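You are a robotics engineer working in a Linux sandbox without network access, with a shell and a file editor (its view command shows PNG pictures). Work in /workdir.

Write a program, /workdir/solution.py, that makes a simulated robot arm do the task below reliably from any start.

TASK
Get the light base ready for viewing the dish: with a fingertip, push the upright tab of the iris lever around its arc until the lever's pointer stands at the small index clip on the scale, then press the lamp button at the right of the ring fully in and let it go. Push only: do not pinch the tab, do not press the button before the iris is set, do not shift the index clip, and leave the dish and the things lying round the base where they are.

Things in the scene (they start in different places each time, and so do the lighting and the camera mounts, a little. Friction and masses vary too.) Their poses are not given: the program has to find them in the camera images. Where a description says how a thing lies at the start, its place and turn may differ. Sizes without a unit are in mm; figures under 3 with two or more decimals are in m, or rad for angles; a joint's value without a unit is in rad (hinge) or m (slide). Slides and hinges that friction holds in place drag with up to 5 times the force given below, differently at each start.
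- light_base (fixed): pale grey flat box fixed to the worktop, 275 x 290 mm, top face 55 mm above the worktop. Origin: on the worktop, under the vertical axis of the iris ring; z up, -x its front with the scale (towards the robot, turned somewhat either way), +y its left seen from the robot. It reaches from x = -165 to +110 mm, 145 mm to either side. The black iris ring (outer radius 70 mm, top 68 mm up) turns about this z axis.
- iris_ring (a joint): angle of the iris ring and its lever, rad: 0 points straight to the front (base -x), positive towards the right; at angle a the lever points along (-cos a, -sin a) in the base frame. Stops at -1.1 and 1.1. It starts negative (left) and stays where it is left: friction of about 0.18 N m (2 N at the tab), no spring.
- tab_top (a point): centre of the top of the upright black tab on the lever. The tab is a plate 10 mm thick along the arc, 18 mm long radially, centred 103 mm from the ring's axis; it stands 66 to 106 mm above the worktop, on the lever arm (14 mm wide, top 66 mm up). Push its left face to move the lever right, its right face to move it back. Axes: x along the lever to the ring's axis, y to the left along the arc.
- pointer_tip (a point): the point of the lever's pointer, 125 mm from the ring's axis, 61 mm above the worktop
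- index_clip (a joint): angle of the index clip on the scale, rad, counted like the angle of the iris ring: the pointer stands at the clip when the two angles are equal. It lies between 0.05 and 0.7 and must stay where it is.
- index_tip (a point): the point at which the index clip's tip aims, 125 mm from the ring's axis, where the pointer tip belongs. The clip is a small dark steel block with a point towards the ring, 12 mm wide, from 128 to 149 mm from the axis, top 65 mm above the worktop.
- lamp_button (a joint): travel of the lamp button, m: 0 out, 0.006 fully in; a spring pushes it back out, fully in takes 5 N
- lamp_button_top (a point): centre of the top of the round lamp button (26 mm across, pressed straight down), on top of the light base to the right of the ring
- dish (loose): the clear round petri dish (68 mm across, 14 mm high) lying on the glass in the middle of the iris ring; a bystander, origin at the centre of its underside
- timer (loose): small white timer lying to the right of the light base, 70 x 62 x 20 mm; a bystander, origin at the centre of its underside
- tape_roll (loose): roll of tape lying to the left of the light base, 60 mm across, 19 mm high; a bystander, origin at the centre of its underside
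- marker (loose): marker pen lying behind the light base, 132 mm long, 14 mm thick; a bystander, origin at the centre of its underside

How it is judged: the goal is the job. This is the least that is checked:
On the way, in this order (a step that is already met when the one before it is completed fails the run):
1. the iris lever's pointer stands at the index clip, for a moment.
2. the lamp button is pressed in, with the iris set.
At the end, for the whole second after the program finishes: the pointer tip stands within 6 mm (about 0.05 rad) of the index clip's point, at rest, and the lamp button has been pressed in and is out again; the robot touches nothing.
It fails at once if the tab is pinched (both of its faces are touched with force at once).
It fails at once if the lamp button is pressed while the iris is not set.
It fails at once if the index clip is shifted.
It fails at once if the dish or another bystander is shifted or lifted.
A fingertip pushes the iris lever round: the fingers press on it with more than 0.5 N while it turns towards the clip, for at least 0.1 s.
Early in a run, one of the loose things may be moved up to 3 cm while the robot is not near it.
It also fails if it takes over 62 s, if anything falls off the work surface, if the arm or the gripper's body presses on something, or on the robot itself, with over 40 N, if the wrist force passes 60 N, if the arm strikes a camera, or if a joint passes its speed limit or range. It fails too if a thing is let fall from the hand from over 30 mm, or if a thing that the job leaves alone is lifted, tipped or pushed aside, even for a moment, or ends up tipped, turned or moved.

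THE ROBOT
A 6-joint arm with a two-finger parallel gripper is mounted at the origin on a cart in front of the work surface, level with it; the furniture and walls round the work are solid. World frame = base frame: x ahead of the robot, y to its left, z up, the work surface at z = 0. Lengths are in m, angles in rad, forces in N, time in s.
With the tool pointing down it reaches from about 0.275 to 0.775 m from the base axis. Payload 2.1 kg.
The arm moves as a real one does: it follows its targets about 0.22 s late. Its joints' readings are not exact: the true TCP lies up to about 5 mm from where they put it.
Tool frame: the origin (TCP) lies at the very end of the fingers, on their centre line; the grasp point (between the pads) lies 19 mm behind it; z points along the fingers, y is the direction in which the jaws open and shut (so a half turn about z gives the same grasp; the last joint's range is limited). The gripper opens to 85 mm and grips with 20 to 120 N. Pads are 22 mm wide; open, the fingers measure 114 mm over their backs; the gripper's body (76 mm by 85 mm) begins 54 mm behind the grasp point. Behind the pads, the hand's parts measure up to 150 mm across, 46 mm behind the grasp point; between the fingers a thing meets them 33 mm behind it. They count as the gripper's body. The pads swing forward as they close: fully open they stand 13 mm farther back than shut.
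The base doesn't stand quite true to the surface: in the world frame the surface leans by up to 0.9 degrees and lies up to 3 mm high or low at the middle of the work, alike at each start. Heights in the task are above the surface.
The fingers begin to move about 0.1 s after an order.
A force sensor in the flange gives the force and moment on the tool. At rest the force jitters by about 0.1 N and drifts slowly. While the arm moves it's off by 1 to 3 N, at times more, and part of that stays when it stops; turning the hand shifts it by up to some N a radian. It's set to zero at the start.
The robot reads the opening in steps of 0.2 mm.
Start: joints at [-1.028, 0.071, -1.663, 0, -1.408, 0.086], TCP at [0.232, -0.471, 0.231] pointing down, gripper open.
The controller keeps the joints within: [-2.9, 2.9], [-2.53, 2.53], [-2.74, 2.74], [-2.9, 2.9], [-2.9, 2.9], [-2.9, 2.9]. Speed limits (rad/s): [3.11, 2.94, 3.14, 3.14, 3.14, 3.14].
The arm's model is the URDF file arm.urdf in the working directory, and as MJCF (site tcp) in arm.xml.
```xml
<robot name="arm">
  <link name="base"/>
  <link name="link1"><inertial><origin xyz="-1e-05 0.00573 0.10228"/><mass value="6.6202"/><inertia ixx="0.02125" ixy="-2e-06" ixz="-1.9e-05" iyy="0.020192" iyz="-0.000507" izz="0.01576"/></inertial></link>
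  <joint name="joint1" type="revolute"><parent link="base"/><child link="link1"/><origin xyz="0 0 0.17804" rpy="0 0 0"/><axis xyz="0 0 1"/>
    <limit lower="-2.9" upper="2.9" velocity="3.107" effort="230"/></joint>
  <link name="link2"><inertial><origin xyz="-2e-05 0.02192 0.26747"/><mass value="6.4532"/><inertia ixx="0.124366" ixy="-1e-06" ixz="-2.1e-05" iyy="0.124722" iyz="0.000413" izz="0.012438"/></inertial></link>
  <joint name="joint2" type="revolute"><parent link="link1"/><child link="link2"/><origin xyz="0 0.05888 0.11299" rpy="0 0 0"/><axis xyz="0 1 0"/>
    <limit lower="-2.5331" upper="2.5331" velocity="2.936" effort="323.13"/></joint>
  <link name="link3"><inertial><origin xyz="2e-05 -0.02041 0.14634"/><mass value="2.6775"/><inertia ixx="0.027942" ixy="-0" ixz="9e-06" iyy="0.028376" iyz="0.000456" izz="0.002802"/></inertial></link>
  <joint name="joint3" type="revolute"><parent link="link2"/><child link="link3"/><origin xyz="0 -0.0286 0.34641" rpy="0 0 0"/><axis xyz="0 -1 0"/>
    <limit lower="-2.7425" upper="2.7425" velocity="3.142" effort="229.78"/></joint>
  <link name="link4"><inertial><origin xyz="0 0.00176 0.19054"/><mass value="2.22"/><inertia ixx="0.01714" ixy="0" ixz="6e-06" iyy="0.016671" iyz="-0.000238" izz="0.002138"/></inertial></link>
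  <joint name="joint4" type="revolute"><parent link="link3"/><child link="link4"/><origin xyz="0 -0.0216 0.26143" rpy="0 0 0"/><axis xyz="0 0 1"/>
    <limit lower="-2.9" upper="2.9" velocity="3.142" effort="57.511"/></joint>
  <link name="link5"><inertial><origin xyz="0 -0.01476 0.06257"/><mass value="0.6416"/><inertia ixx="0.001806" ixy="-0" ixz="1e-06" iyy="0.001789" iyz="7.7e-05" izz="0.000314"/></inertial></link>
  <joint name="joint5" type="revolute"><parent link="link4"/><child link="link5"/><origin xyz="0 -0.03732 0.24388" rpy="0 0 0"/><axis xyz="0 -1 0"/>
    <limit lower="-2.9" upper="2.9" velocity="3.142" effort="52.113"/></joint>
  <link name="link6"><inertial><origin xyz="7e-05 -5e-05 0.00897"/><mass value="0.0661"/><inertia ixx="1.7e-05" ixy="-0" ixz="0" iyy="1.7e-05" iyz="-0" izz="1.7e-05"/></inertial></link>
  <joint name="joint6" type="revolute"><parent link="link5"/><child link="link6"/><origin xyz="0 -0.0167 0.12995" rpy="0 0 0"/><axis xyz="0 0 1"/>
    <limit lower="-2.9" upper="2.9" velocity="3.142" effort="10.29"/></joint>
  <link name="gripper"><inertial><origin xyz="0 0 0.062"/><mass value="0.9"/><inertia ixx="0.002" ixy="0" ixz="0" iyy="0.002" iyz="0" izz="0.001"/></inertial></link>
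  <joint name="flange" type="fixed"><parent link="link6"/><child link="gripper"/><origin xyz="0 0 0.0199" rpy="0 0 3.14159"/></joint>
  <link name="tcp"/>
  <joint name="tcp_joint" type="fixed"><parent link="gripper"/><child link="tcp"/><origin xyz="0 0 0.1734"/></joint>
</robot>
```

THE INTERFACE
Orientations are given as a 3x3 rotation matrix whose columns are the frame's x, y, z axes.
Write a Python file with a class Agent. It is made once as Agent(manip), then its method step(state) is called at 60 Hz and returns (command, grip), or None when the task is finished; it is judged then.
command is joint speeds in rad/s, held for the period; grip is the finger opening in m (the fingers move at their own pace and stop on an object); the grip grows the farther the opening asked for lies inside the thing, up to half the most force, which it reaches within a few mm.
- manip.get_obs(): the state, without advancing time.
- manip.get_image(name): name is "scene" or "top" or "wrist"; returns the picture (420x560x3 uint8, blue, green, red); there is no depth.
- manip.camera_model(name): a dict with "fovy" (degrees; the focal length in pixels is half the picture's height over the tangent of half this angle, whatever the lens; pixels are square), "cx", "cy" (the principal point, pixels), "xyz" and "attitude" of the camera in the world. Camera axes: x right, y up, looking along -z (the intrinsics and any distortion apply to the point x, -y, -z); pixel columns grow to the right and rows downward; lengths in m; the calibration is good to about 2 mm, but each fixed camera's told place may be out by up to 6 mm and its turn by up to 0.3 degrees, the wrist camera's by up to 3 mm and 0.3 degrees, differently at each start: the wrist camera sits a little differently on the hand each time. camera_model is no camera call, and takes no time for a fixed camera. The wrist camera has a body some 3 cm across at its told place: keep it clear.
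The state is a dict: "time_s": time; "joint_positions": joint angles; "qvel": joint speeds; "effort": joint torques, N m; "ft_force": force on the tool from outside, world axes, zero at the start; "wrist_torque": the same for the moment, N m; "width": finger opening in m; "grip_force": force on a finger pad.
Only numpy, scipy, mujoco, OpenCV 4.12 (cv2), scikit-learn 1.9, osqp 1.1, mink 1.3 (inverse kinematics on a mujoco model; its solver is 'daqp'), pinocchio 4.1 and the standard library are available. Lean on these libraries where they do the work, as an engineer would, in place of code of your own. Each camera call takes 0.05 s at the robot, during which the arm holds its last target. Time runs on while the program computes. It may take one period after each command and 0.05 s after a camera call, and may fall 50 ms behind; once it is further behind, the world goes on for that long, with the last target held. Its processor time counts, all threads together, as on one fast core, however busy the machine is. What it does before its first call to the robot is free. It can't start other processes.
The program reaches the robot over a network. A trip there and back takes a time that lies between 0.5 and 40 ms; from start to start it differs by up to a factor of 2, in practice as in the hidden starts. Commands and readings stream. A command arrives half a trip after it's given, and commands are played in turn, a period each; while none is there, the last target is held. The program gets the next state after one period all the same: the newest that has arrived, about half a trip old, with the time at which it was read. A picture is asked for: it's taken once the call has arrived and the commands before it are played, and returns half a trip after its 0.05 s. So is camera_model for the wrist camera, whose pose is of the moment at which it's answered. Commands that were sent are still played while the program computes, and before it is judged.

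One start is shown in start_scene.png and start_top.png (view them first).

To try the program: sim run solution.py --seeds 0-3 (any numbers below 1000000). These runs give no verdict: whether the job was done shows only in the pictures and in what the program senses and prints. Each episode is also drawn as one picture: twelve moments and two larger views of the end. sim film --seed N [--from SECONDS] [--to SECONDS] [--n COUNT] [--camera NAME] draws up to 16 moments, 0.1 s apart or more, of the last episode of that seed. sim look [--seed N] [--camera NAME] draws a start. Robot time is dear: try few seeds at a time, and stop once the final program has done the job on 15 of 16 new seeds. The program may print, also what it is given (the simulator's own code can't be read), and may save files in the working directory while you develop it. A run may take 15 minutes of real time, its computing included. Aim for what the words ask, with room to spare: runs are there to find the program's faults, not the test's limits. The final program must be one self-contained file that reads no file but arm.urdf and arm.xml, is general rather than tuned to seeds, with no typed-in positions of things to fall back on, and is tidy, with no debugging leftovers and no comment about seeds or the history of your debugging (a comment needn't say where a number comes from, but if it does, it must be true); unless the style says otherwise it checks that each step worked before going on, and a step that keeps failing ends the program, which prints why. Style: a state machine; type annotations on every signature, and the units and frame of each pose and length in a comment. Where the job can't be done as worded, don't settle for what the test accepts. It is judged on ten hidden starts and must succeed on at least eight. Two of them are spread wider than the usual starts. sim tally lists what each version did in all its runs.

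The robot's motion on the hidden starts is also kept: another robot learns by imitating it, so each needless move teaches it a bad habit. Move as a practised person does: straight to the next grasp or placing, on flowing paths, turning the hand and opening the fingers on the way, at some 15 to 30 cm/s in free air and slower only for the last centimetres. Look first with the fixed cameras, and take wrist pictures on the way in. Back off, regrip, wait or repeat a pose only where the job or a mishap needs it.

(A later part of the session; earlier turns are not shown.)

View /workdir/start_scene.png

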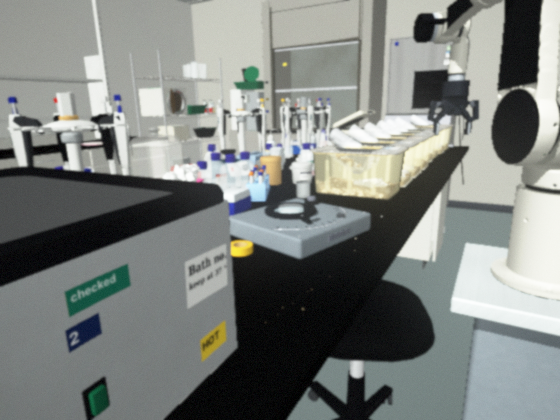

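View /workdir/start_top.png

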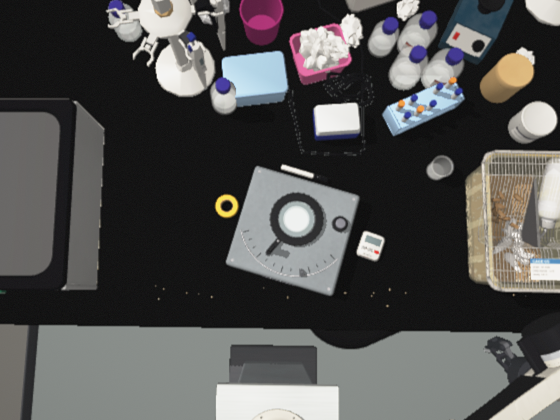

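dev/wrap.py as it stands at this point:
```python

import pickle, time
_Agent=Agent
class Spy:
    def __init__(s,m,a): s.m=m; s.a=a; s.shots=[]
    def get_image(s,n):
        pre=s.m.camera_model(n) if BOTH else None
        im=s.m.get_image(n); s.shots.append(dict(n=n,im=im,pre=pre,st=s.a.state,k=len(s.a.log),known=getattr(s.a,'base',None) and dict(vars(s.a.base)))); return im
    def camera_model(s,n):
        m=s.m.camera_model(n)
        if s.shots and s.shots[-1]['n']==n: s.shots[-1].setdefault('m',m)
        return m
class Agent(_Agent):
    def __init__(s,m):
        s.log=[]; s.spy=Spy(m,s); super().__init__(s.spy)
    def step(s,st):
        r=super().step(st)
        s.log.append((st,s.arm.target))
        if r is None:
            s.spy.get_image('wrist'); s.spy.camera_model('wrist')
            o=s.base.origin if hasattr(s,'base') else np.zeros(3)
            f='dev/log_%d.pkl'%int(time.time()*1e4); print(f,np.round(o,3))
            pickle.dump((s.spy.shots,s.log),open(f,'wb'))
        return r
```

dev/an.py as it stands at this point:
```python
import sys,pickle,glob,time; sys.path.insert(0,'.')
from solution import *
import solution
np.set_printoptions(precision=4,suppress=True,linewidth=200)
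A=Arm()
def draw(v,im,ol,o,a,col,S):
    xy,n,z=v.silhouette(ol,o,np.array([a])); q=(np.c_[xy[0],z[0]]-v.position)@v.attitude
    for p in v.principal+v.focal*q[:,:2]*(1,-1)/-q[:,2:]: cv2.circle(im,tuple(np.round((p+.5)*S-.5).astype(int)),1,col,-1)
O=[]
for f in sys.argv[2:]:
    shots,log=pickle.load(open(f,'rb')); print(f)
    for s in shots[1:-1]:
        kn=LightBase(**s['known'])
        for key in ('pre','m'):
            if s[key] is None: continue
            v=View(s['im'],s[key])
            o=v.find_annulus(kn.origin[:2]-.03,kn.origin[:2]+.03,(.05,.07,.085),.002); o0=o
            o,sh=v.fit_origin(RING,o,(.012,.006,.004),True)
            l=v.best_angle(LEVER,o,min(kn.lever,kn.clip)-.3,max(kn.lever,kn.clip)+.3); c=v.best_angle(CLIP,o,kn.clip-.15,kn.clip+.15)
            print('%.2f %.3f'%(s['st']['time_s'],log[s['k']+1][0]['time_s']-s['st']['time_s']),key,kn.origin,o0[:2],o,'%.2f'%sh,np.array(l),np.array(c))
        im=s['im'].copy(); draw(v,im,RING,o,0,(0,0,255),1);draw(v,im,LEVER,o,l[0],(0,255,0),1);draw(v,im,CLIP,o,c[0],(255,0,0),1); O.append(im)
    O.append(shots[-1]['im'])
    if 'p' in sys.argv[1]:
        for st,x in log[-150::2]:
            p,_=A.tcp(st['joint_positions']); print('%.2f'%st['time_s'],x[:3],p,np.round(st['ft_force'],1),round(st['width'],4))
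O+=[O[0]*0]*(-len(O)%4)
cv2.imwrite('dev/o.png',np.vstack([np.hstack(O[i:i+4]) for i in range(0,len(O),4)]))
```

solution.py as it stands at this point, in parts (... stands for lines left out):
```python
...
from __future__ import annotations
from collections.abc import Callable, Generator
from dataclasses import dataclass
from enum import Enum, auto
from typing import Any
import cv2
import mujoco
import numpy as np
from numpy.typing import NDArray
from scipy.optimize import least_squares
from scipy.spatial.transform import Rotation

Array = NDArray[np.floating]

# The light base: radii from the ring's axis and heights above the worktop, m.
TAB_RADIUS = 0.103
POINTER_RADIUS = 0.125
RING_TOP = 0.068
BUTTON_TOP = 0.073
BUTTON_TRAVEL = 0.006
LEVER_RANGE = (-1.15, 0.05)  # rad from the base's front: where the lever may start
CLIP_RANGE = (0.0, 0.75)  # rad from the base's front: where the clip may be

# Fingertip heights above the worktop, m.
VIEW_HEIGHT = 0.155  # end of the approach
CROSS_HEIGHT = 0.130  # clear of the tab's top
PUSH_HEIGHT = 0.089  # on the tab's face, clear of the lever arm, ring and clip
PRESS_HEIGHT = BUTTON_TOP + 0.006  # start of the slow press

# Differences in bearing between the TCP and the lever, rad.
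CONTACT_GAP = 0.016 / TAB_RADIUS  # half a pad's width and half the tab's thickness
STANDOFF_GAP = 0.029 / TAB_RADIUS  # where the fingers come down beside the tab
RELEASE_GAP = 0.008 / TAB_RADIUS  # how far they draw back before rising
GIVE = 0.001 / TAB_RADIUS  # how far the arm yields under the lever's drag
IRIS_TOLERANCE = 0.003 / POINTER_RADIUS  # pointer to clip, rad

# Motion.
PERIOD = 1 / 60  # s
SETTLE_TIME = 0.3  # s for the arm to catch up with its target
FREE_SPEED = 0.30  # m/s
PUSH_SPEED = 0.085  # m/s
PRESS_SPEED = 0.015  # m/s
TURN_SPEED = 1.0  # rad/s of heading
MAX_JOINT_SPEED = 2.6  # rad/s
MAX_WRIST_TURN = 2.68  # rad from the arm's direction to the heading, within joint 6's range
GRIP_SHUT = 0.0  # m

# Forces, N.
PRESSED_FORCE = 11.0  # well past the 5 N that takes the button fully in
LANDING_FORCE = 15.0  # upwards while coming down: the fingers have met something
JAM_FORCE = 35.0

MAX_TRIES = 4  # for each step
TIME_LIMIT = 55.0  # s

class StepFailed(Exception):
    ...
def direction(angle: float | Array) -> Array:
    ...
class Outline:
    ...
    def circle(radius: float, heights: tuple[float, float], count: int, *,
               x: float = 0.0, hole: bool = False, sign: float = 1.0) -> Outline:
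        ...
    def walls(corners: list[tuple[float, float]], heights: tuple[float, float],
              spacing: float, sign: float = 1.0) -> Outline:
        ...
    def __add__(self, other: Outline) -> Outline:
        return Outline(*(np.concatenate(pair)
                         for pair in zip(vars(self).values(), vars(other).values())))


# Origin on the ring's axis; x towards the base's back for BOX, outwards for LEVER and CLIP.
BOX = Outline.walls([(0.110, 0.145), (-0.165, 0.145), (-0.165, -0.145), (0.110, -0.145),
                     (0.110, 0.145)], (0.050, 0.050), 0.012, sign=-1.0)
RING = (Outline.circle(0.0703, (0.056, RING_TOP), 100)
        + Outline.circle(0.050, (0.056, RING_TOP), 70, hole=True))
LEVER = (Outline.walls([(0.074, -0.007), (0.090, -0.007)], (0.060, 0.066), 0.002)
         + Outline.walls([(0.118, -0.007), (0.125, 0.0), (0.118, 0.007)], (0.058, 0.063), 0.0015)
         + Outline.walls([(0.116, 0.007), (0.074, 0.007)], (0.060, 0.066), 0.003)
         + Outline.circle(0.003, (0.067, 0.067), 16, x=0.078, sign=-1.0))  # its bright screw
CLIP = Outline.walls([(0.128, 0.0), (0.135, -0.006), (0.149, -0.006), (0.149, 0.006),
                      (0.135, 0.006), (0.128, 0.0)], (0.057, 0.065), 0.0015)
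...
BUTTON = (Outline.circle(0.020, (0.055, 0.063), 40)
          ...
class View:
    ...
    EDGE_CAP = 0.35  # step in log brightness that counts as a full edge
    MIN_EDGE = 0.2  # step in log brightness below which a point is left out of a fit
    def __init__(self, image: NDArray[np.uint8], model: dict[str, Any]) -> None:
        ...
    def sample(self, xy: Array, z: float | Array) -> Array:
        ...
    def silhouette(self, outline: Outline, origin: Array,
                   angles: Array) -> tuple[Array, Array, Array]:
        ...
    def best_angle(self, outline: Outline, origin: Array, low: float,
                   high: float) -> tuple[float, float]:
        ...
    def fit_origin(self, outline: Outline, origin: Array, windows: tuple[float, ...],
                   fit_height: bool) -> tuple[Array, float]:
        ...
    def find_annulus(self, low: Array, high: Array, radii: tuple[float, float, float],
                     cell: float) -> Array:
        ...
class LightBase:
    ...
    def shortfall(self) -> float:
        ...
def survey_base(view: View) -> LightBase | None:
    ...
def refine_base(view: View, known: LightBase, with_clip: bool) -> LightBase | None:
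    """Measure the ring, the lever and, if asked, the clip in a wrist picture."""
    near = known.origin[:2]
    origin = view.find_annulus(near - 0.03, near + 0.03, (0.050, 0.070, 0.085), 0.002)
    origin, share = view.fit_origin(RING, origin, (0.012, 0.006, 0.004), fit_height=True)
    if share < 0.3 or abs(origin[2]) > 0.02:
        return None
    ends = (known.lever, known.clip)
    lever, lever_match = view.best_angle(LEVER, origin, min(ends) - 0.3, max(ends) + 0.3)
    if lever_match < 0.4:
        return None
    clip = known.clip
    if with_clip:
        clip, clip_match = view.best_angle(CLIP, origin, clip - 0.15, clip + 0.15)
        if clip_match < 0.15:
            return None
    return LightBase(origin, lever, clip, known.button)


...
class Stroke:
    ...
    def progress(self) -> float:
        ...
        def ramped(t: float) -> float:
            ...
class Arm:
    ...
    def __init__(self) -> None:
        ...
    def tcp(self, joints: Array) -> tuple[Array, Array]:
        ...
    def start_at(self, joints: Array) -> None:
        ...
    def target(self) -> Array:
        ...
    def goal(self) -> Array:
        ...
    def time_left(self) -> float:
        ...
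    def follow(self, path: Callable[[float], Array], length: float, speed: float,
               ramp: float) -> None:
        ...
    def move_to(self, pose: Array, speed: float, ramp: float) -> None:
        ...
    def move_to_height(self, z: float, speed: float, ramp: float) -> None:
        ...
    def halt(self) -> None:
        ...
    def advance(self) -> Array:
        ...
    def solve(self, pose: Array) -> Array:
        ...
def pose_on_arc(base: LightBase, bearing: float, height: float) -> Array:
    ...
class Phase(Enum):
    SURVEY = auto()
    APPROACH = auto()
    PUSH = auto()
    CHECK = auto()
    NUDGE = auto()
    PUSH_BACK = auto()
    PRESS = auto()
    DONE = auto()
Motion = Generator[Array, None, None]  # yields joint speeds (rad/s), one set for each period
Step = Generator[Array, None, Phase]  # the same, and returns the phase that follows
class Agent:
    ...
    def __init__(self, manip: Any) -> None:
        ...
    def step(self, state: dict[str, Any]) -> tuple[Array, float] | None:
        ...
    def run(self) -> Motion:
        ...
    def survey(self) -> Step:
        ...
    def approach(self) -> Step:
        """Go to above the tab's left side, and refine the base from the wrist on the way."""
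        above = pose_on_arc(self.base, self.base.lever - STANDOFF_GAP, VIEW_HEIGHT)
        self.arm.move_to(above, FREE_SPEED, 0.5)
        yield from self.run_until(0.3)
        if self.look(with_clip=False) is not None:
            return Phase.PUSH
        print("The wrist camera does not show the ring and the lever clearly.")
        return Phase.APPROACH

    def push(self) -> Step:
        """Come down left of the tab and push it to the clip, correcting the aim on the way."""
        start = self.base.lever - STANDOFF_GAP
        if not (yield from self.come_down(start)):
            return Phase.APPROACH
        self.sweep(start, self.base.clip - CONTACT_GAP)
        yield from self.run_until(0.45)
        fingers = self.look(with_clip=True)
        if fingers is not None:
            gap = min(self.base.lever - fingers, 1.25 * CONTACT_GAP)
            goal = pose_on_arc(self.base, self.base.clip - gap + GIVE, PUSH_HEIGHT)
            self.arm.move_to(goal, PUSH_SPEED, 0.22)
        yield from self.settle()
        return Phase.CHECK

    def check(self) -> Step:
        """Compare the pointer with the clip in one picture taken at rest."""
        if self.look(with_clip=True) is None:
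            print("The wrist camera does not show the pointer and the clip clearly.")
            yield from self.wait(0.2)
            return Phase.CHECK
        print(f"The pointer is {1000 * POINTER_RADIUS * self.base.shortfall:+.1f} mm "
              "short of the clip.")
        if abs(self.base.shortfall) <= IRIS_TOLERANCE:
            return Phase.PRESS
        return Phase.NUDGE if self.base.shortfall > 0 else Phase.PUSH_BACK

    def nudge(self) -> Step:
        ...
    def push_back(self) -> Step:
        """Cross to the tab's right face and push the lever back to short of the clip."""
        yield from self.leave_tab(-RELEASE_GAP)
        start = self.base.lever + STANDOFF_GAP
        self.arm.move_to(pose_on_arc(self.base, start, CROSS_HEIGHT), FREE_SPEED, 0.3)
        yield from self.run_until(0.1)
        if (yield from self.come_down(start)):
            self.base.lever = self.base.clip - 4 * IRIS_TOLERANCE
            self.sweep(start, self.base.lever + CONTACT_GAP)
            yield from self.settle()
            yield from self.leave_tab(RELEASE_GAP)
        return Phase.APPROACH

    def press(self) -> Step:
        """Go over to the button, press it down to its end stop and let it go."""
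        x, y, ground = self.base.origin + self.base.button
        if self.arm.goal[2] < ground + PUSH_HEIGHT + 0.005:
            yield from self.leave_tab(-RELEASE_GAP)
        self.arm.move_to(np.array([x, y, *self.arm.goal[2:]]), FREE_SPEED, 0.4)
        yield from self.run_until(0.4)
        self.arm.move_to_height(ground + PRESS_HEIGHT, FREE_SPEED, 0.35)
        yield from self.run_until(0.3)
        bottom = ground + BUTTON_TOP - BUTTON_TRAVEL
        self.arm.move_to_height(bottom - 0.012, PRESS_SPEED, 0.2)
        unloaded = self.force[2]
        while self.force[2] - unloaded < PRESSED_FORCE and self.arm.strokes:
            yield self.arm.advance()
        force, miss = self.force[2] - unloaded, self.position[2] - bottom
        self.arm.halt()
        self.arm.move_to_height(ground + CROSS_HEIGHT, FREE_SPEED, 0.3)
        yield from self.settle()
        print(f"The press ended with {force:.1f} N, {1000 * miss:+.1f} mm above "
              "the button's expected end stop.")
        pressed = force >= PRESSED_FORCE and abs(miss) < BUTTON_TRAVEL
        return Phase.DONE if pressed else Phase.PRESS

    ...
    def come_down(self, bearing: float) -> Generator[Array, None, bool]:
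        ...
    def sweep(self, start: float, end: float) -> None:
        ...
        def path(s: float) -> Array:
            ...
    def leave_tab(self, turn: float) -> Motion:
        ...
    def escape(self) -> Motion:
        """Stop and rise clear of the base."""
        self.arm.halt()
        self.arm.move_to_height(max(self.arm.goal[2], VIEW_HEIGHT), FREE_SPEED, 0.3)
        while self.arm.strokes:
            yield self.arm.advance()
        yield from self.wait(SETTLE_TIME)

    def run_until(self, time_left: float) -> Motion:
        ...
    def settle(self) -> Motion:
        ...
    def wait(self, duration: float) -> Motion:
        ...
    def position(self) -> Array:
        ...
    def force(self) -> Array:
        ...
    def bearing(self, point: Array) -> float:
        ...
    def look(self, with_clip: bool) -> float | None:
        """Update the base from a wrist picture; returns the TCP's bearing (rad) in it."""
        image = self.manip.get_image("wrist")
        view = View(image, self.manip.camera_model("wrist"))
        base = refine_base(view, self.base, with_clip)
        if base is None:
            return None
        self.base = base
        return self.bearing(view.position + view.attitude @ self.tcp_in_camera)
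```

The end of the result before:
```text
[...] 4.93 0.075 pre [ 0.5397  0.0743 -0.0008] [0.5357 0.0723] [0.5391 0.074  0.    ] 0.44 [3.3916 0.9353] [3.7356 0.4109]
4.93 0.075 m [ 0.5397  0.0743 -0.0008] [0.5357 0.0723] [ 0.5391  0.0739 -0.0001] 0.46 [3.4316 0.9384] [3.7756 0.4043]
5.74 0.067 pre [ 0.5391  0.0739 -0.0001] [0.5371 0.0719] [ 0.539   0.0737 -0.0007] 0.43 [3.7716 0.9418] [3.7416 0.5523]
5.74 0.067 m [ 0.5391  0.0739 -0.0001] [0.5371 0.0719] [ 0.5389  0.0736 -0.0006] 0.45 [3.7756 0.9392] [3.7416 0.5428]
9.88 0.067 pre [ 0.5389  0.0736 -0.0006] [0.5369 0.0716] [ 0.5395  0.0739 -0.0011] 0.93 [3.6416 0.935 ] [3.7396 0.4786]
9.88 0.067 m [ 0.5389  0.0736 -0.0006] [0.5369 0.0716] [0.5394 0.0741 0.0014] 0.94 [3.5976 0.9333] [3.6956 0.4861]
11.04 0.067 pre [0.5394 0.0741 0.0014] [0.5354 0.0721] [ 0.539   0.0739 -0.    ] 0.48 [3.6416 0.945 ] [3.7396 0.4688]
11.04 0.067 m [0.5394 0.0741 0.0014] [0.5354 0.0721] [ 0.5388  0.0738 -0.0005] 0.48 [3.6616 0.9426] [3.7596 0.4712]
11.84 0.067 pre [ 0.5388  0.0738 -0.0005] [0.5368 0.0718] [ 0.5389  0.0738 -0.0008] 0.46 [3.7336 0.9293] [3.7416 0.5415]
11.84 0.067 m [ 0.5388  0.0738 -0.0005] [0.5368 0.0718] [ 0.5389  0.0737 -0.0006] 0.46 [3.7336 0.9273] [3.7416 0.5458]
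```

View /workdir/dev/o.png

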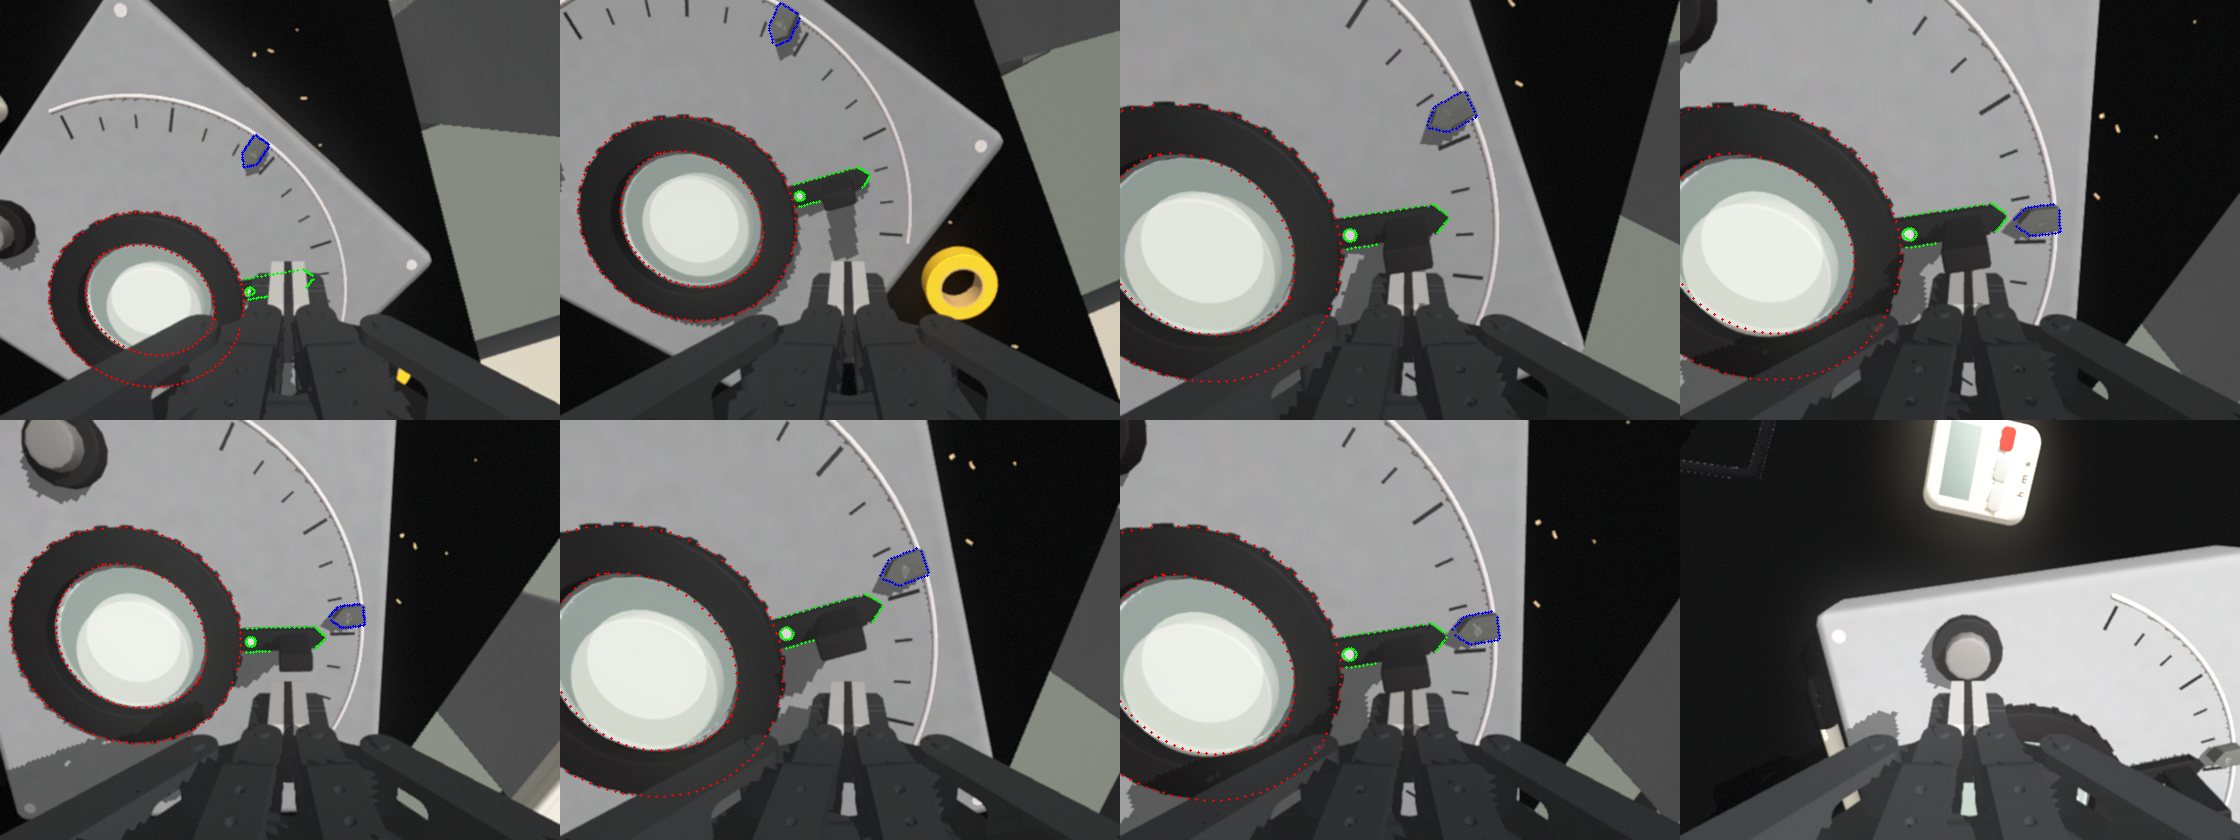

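```bash
cd /workdir; python - <<'E'
s=open('solution.py').read()
def rep(a,b):
    global s
    assert s.count(a)==1,a
    s=s.replace(a,b)
rep('''        image = self.manip.get_image("wrist")
        view = View(image, self.manip.camera_model("wrist"))
''','''        camera = self.manip.camera_model("wrist")  # first: the picture is of its call's start
        view = View(self.manip.get_image("wrist"), camera)
''')
rep("BUTTON_TOP = 0.073","BUTTON_TOP = 0.077")
rep("VIEW_HEIGHT = 0.155","APPROACH_HEIGHT = 0.175"); rep("# end of the approach","# end of the straight approach")
s=s.replace("VIEW_HEIGHT","APPROACH_HEIGHT")
rep("BUTTON_TOP + 0.006","BUTTON_TOP + 0.002")
rep("PRESS_SPEED = 0.015","PRESS_SPEED = 0.010")
rep("PRESSED_FORCE = 11.0","PRESSED_FORCE = 10.0")
rep('''        yield from self.run_until(0.3)
        if self.look(with_clip=False)''','''        yield from self.run_until(0.5)
        self.arm.move_to_height(self.base.origin[2] + CROSS_HEIGHT, FREE_SPEED, 0.4)
        yield from self.run_until(0.42)
        if self.look(with_clip=False)''')
rep('''        force, miss = self.force[2] - unloaded, self.position[2] - bottom
        self.arm.halt()
        self.arm.move_to_height(ground + CROSS_HEIGHT, FREE_SPEED, 0.3)
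        yield from self.settle()
''','''        self.arm.halt()
        self.arm.move_to_height(ground + CROSS_HEIGHT, FREE_SPEED, 0.3)
        yield from self.wait(0.1)  # the arm lags, so it is still on the end stop after this
        force, miss = self.force[2] - unloaded, self.position[2] - bottom
        yield from self.settle()
''')
open('solution.py','w').write(s)
s=open('dev/wrap.py').read()
rep("pre=s.m.camera_model(n) if BOTH else None","pre=s.last if n=='wrist' else None")
rep("m=s.m.camera_model(n)\n","m=s.last=s.m.camera_model(n)\n")
rep("if s.shots and s.shots[-1]['n']==n: s.shots[-1].setdefault('m',m)","if n=='top': s.shots[-1]['m']=m")
open('dev/wrap.py','w').write(s)
s=open('dev/an.py').read()
rep("for key in ('pre','m')","for key in ('pre',)")
open('dev/an.py','w').write(s)
E
cat > dev/go.sh <<'E'
cd /workdir; mkdir -p dev/old; mv dev/log_* dev/old/ 2>/dev/null
cat solution.py dev/wrap.py > dev/run.py; sim run dev/run.py --seeds $1 | grep -v drawn
E
bash dev/go.sh 12,21,25,26; python dev/an.py - dev/log_*
```

View /workdir/dev/o.png

```text
seed 12: ran (10.81 s)
  peaks (forces smoothed over 0.04 s; joint_speed as a share of its limit): {'wrist_N': 22.85, 'joint_speed': 0.38}
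  printed:
    The pointer is +0.7 mm short of the clip.
    The press ended with 21.3 N, -3.5 mm above the button's expected end stop.
    Done: the iris is set and the lamp button has been pressed.
    dev/log_17992141655634.pkl [0.555 0.062 0.002]
seed 21: ran (10.99 s)
  peaks (forces smoothed over 0.04 s; joint_speed as a share of its limit): {'wrist_N': 22.67, 'joint_speed': 0.37}
  printed:
    The pointer is +1.2 mm short of the clip.
    The press ended with 20.6 N, -1.4 mm above the button's expected end stop.
    Done: the iris is set and the lamp button has been pressed.
    dev/log_17992141657375.pkl [0.564 0.11  0.001]
seed 25: ran (9.77 s)
  peaks (forces smoothed over 0.04 s; joint_speed as a share of its limit): {'wrist_N': 16.63, 'joint_speed': 0.48}
  printed:
    The pointer is +1.7 mm short of the clip.
    The press ended with 14.8 N, +1.4 mm above the button's expected end stop.
    Done: the iris is set and the lamp button has been pressed.
    dev/log_17992141656067.pkl [ 0.591 -0.186 -0.002]
seed 26: ran (9.62 s)
  peaks (forces smoothed over 0.04 s; joint_speed as a share of its limit): {'wrist_N': 19.71, 'joint_speed': 0.5}
  printed:
    The pointer is +0.7 mm short of the clip.
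    The press ended with 18.2 N, -0.7 mm above the button's expected end stop.
    Done: the iris is set and the lamp button has been pressed.
    dev/log_17992141666343.pkl [ 0.543 -0.196 -0.002]
4 run
dev/log_17992141655634.pkl
2.85 0.067 pre [0.554  0.0687 0.    ] [0.554  0.0647] [ 0.5551  0.0622 -0.0005] 0.99 [1.8676 0.8733] [2.8036 0.7132]
4.85 0.075 pre [ 0.5551  0.0622 -0.0005] [0.5531 0.0622] [0.5552 0.0621 0.0011] 0.64 [2.4476 0.9557] [2.8076 0.6732]
5.66 0.067 pre [0.5552 0.0621 0.0011] [0.5532 0.0621] [0.5551 0.0622 0.0022] 0.52 [2.8076 0.9292] [2.8136 0.7645]
dev/log_17992141656067.pkl
2.05 0.067 pre [ 0.5833 -0.1851  0.    ] [ 0.5873 -0.1891] [ 0.5928 -0.1889 -0.0033] 0.89 [2.3676 0.9557] [3.4756 0.4463]
4.27 0.075 pre [ 0.5928 -0.1889 -0.0033] [ 0.5868 -0.1889] [ 0.5918 -0.1863 -0.0017] 0.39 [3.1396 0.9646] [3.4796 0.4802]
5.08 0.067 pre [ 0.5918 -0.1863 -0.0017] [ 0.5878 -0.1883] [ 0.5912 -0.1857 -0.0024] 0.42 [3.4756 0.9625] [3.4896 0.3876]
dev/log_17992141657375.pkl
2.97 0.067 pre [0.5671 0.1189 0.    ] [0.5611 0.1129] [ 0.5629  0.1105 -0.0013] 0.95 [2.1156 0.9127] [3.2356 0.0422]
5.35 0.075 pre [ 0.5629  0.1105 -0.0013] [0.5589 0.1105] [0.5637 0.1104 0.0003] 0.51 [3.0156 0.954 ] [3.3676 0.5693]
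6.16 0.067 pre [0.5637 0.1104 0.0003] [0.5597 0.1084] [0.5636 0.1099 0.0006] 0.49 [3.3716 0.948 ] [3.3816 0.7176]
dev/log_17992141666343.pkl
2.05 0.067 pre [ 0.5344 -0.191   0.    ] [ 0.5424 -0.195 ] [ 0.5463 -0.1967 -0.0055] 0.86 [2.2556 0.7607] [3.1076 0.2511]
3.98 0.075 pre [ 0.5463 -0.1967 -0.0055] [ 0.5403 -0.1967] [ 0.5437 -0.1967 -0.0015] 0.44 [2.7476 0.9484] [3.1396 0.3805]
4.79 0.067 pre [ 0.5437 -0.1967 -0.0015] [ 0.5397 -0.1987] [ 0.5427 -0.1964 -0.002 ] 0.51 [3.1316 0.9212] [3.1376 0.6073]
```

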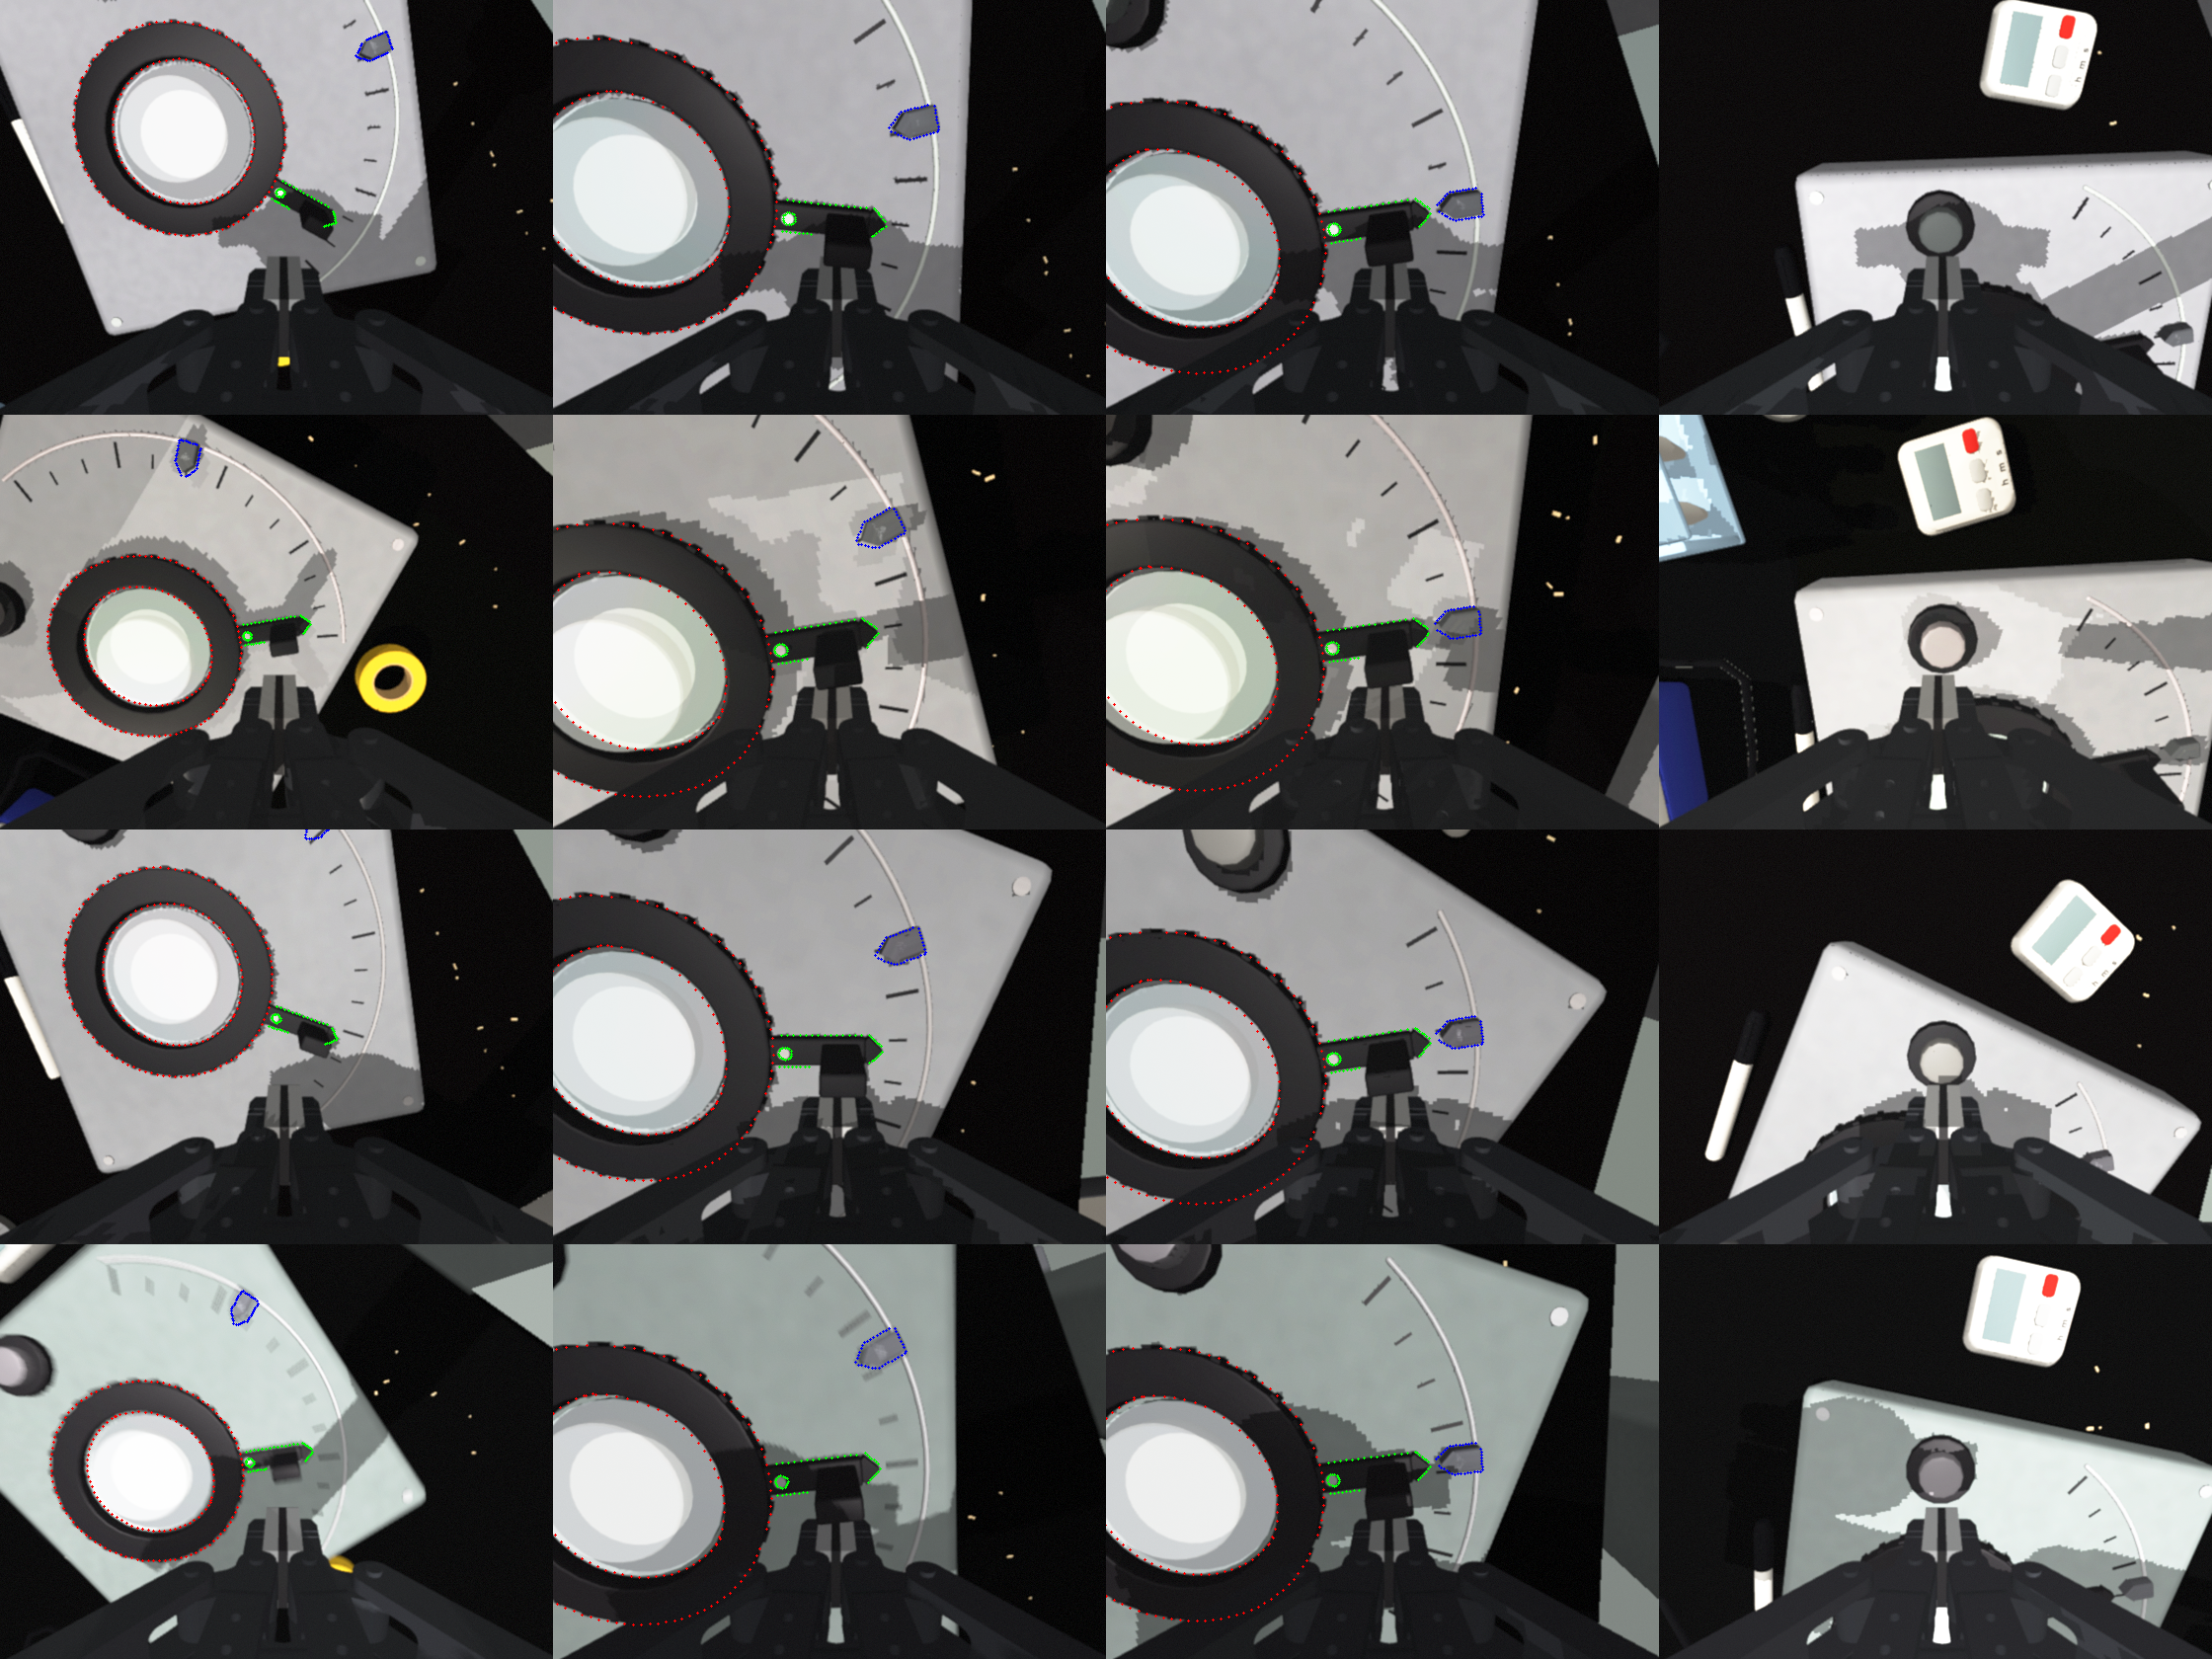

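```bash
cd /workdir; cat > dev/cal.py <<'E'
import sys,pickle,glob; sys.path.insert(0,'.')
from solution import *
np.set_printoptions(precision=2,suppress=True,linewidth=200)
V=[]
for f in glob.glob('dev/log_*')+glob.glob('dev/old/log_*'):
    shots,log=pickle.load(open(f,'rb'))
    for s in shots[1:-1]:
        v=View(s['im'],s['pre']); k=s['known']['origin']
        o=v.find_annulus(k[:2]-.03,k[:2]+.03,(.05,.07,.085),.002); V.append((v,v.fit_origin(RING,o,(.012,.006,.004),True)[0]))
def sc(p):
    R=Outline.circle(p[0]/1e3,(p[1]/1e3,.068),100)+Outline.circle(p[2]/1e3,(p[3]/1e3,.068),70,hole=True)
    r=[v.fit_origin(R,o,(.004,.004),True) for v,o in V]
    return np.mean([x[1] for x in r]),min(x[1] for x in r),np.mean([x[0][2] for x in r])*1e3,np.std([x[0][2] for x in r])*1e3
p=[70.3,56,50,56]; print(sc(p))
for it in range(2):
  for i,vals in ((3,range(54,66)),(2,np.arange(48.5,52,.5)),(1,range(55,66)),(0,np.arange(69,71.6,.5))):
    r=[]
    for x in vals: q=list(p); q[i]=x; r.append(sc(q)[0])
    p[i]=list(vals)[int(np.argmax(r))]; print(p,np.array(r),np.array(sc(p)))
E
OMP_NUM_THREADS=1 python dev/cal.py
cat > dev/plot.py <<'E'
import sys,pickle,glob; sys.path.insert(0,'.')
from solution import *
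A=Arm(); O=[]
for f in sys.argv[1:]:
    shots,log=pickle.load(open(f,'rb'))
    t=np.array([l[0]['time_s'] for l in log]); P=np.array([A.tcp(l[0]['joint_positions'])[0] for l in log]); F=np.array([l[0]['ft_force'] for l in log])
    v=np.linalg.norm(P[4:]-P[:-4],axis=1)/(t[4:]-t[:-4])
    im=np.full((330,1500,3),255,np.uint8)
    for y in range(0,330,100): cv2.line(im,(0,320-y),(1500,320-y),(200,200,200))
    def pl(t,y,c): cv2.polylines(im,[np.c_[t*100,320-y].astype(np.int32)],False,c,1,cv2.LINE_AA)
    pl(t[2:-2],v*1000,(255,0,0)); pl(t,P[:,2]*1000,(0,150,0)); pl(t,np.linalg.norm(F,axis=1)*10,(0,0,255))
    k=shots[-1]['known']; o=k['origin']; rel=P[:,:2]-o[:2]; r=np.hypot(*rel.T); b=np.arctan2(rel[:,1],rel[:,0])%(2*np.pi)
    for lev,sel,x0 in ((shots[2]['known']['lever'],t<shots[2]['st']['time_s'],1150),(k['lever'],t>shots[-2]['st']['time_s'],1380)):
        d=rel@direction(lev+np.pi/2)
        cv2.rectangle(im,(x0-42,320-(106-60)*2),(x0+22-10,320),(0,0,0)) if 0 else cv2.rectangle(im,(x0-32,320-(106-60)*2),(x0+32,320),(0,0,0))
        s=sel&(abs(d)<.055); cv2.polylines(im,[np.c_[x0+d[s]*2000,320-(P[s,2]-o[2]-.06)*2000].astype(np.int32)],False,(200,0,200),1,cv2.LINE_AA)
    O.append(im)
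cv2.imwrite('dev/o2.png',np.vstack(O))
E
python dev/plot.py dev/log_*
```

View /workdir/dev/o2.png

View /workdir/pics/film_6_12.png

```text
(np.float64(0.6343891402714932), 0.38823529411764707, np.float64(-0.5286059740926184), np.float64(1.5399380294592138))
[70.3, 56, 50, 57] [0.57 0.6  0.63 0.65 0.65 0.64 0.61 0.58 0.56 0.53 0.51 0.5 ] [ 0.65  0.42 -1.01  1.43]
[70.3, 56, np.float64(50.0), 57] [0.51 0.59 0.65 0.65 0.63 0.59 0.55] [ 0.65  0.42 -1.01  1.43]
[70.3, 55, np.float64(50.0), 57] [0.66 0.65 0.65 0.65 0.65 0.65 0.64 0.64 0.63 0.62 0.6 ] [ 0.66  0.43 -1.1   1.43]
[np.float64(70.5), 55, np.float64(50.0), 57] [0.61 0.63 0.64 0.66 0.64 0.61] [ 0.66  0.42 -1.39  1.52]
[np.float64(70.5), 55, np.float64(50.0), 58] [0.56 0.59 0.63 0.66 0.67 0.65 0.62 0.59 0.57 0.55 0.52 0.51] [ 0.67  0.44 -1.93  1.38]
[np.float64(70.5), 55, np.float64(50.0), 58] [0.53 0.6  0.66 0.67 0.63 0.59 0.53] [ 0.67  0.44 -1.93  1.38]
[np.float64(70.5), 55, np.float64(50.0), 58] [0.67 0.66 0.66 0.66 0.66 0.65 0.65 0.65 0.64 0.63 0.62] [ 0.67  0.44 -1.93  1.38]
[np.float64(70.5), 55, np.float64(50.0), 58] [0.59 0.62 0.65 0.67 0.66 0.64] [ 0.67  0.44 -1.93  1.38]
```

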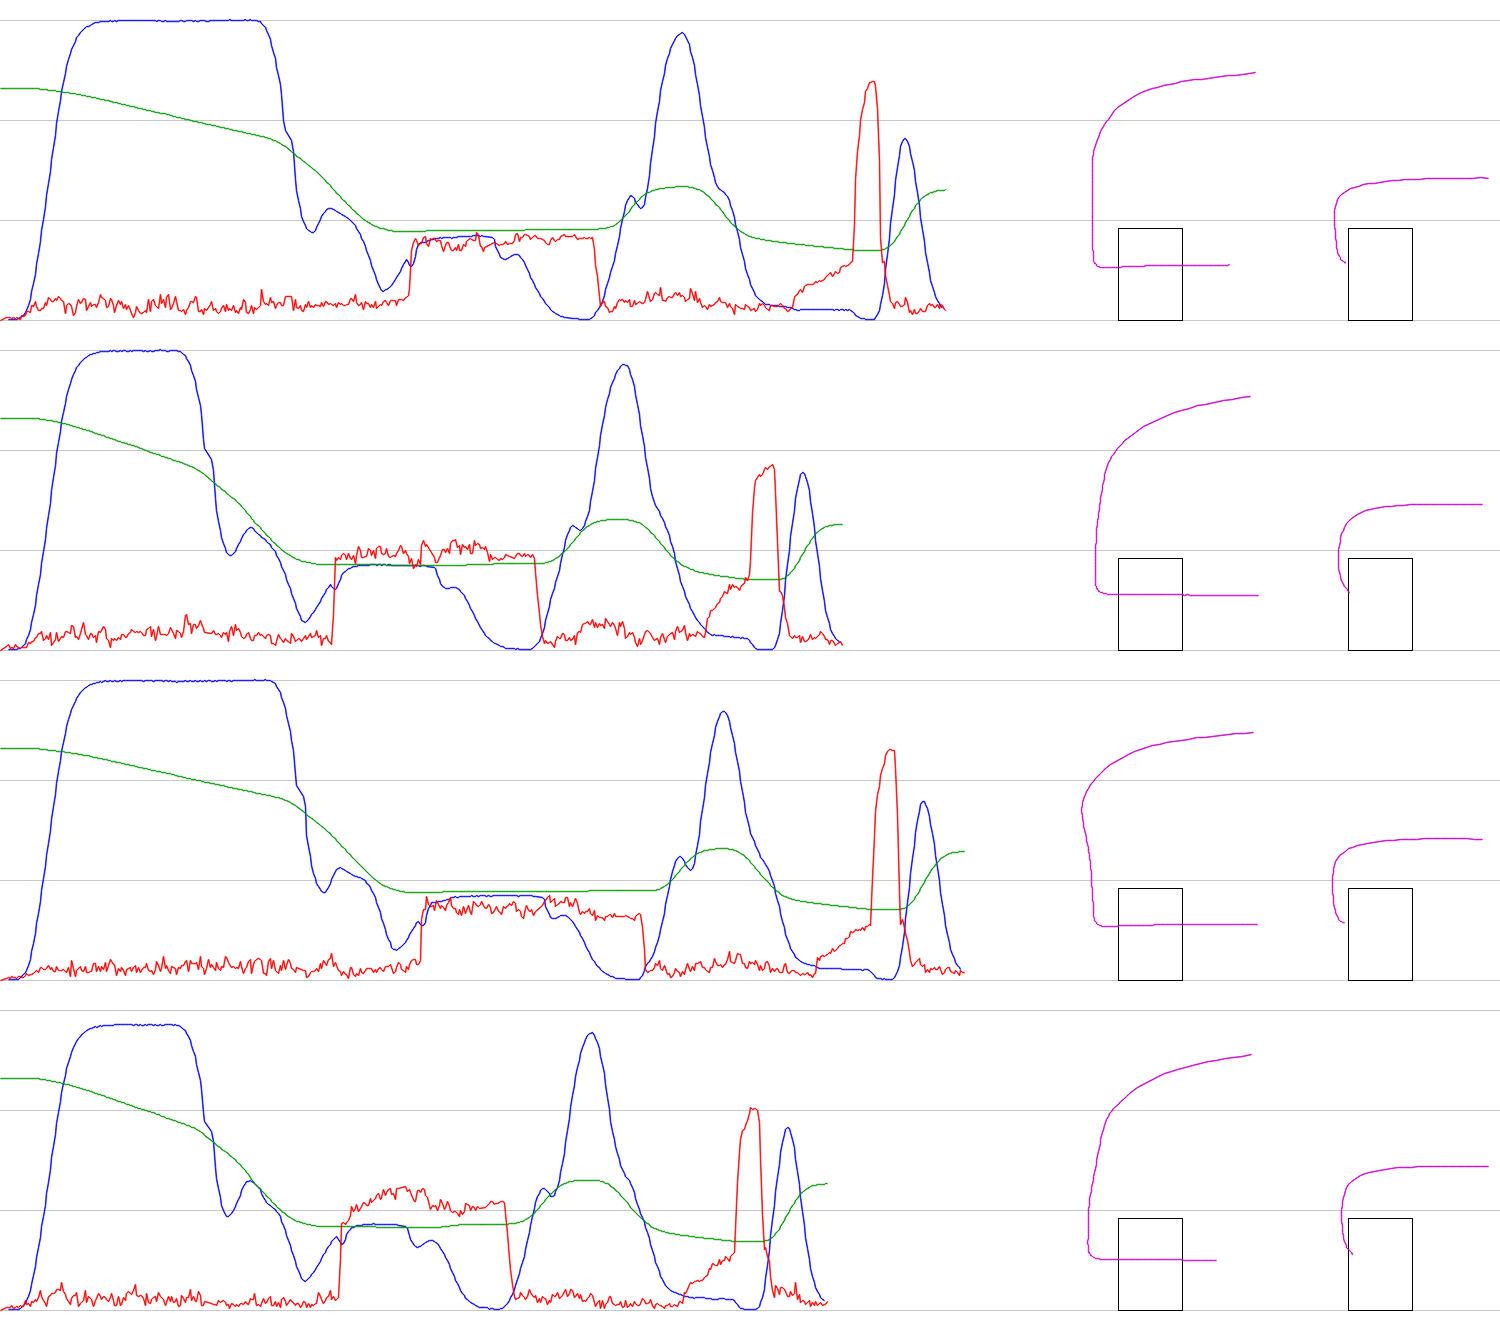

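```text
The path /workdir/pics/film_6_12.png does not exist. Please provide a valid path.
```

```bash
cd /workdir; python - <<'E'
s=open('solution.py').read()
def rep(a,b):
    global s
    assert s.count(a)==1,a
    s=s.replace(a,b)
rep("circle(0.0703, (0.056,","circle(0.0704, (0.055,")
rep("circle(0.050, (0.056,","circle(0.050, (0.0575,")
rep("share < 0.3 or","share < 0.25 or")
rep('''        camera = self.manip.camera_model("wrist")  # first: the picture is of its call's start
''','''        # The picture is taken as its call arrives, so the camera's pose is read just before.
        camera = self.manip.camera_model("wrist")
''')
rep('''            self.arm.move_to(goal, PUSH_SPEED, 0.22)
''','''            goal[2] = self.arm.goal[2]  # no sliding up or down the tab
            self.arm.move_to(goal, PUSH_SPEED, 0.22)
''')
rep('''            gap = min(self.base.lever - fingers, 1.25 * CONTACT_GAP)
''','''            gap = min(self.base.lever - fingers, 1.25 * CONTACT_GAP)  # wider is no contact yet
''')
rep('''        if self.arm.goal[2] < ground + PUSH_HEIGHT + 0.005:
            yield from self.leave_tab(-RELEASE_GAP)
''','')
rep('''            return Phase.PRESS
        return Phase.NUDGE''','''            yield from self.leave_tab(-RELEASE_GAP)
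            return Phase.PRESS
        return Phase.NUDGE''')
rep('"""Compare the pointer with the clip in one picture taken at rest."""','"""Compare the pointer with the clip in one picture; let the tab go if they agree."""')
rep("abs(miss) < BUTTON_TRAVEL","abs(miss) < PRESS_MARGIN")
rep("bottom - 0.012,","bottom - PRESS_MARGIN - 0.004,")
rep("# start of the slow press\n","# start of the slow press\nPRESS_MARGIN = 0.008  # how far from its expected height the button's end stop may be felt\n")
open('solution.py','w').write(s)
E
cat > dev/peaks.py <<'E'
import sys,pickle,glob; sys.path.insert(0,'.')
from solution import *
for f in sorted(glob.glob('dev/log_*')+(glob.glob('dev/old/log_*') if len(sys.argv)>1 else [])):
    shots,log=pickle.load(open(f,'rb')); v=View(shots[0]['im'],shots[0]['m']); b=survey_base(v); yaw,_=v.best_angle(BOX,b.origin,-1,1); fr=yaw+np.pi
    def two(v,ol,o,lo,hi):
        a,m=v.best_angle(ol,o,lo,hi); r=[v.best_angle(ol,o,x,y)[1] for x,y in((lo,a-.07),(a+.07,hi)) if y-x>.03]
        return '%.3f %.2f/%.2f'%(a,m,max(r))
    s='yaw %+.2f top L %s C %s'%(yaw,two(v,LEVER,b.origin,fr-1.15,fr+.05),two(v,CLIP,b.origin,fr,fr+.75))
    for h in shots[-3:-1]:
        v=View(h['im'],h['pre']); k=refine_base(v,LightBase(**h['known']),True); sh=v.fit_origin(RING,k.origin,(.004,),True)[1]
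        s+=' | ring %.2f L %s C %s'%(sh,two(v,LEVER,k.origin,fr-1.15,fr+1.1),two(v,CLIP,k.origin,fr,fr+.75))
    print(s)
E
python dev/peaks.py all; ls pics | grep film
```

```text
yaw -0.53 top L 1.872 0.72/0.06 C 2.810 0.62/0.13 | ring 0.62 L 2.448 0.97/0.24 C 2.810 0.57/0.07 | ring 0.60 L 2.804 0.95/0.21 C 2.814 0.73/0.14
yaw +0.18 top L 2.372 0.61/0.11 C 3.482 0.56/0.09 | ring 0.42 L 3.136 0.98/0.17 C 3.478 0.35/0.09 | ring 0.49 L 3.472 0.97/0.21 C 3.490 0.31/0.09
yaw -0.45 top L 2.116 0.65/0.05 C 3.378 0.50/0.11 | ring 0.55 L 3.016 0.97/0.18 C 3.370 0.42/0.16 | ring 0.55 L 3.368 0.97/0.23 C 3.378 0.63/0.23
yaw -0.41 top L 2.272 0.65/0.03 C 3.134 0.49/0.11 | ring 0.54 L 2.744 0.95/0.19 C 3.138 0.35/0.02 | ring 0.54 L 3.132 0.95/0.14 C 3.138 0.56/0.13
yaw +0.51 top L 2.948 0.73/0.10 C 3.746 0.40/0.15 | ring 0.55 L 3.640 0.95/0.15 C 3.738 0.42/0.04 | ring 0.49 L 3.732 0.94/0.15 C 3.742 0.50/0.14
yaw -0.10 top L 2.280 0.74/0.06 C 3.366 0.44/0.13 | ring 0.52 L 3.336 0.96/0.23 C 3.370 0.42/0.11 | ring 0.47 L 3.368 0.96/0.22 C 3.370 0.43/0.06
film_2_0.png
film_2_1.png
film_3_1.png
film_5_1.png
film_5_20.png
film_9_12.png
film_9_21.png
film_9_25.png
film_9_26.png
```

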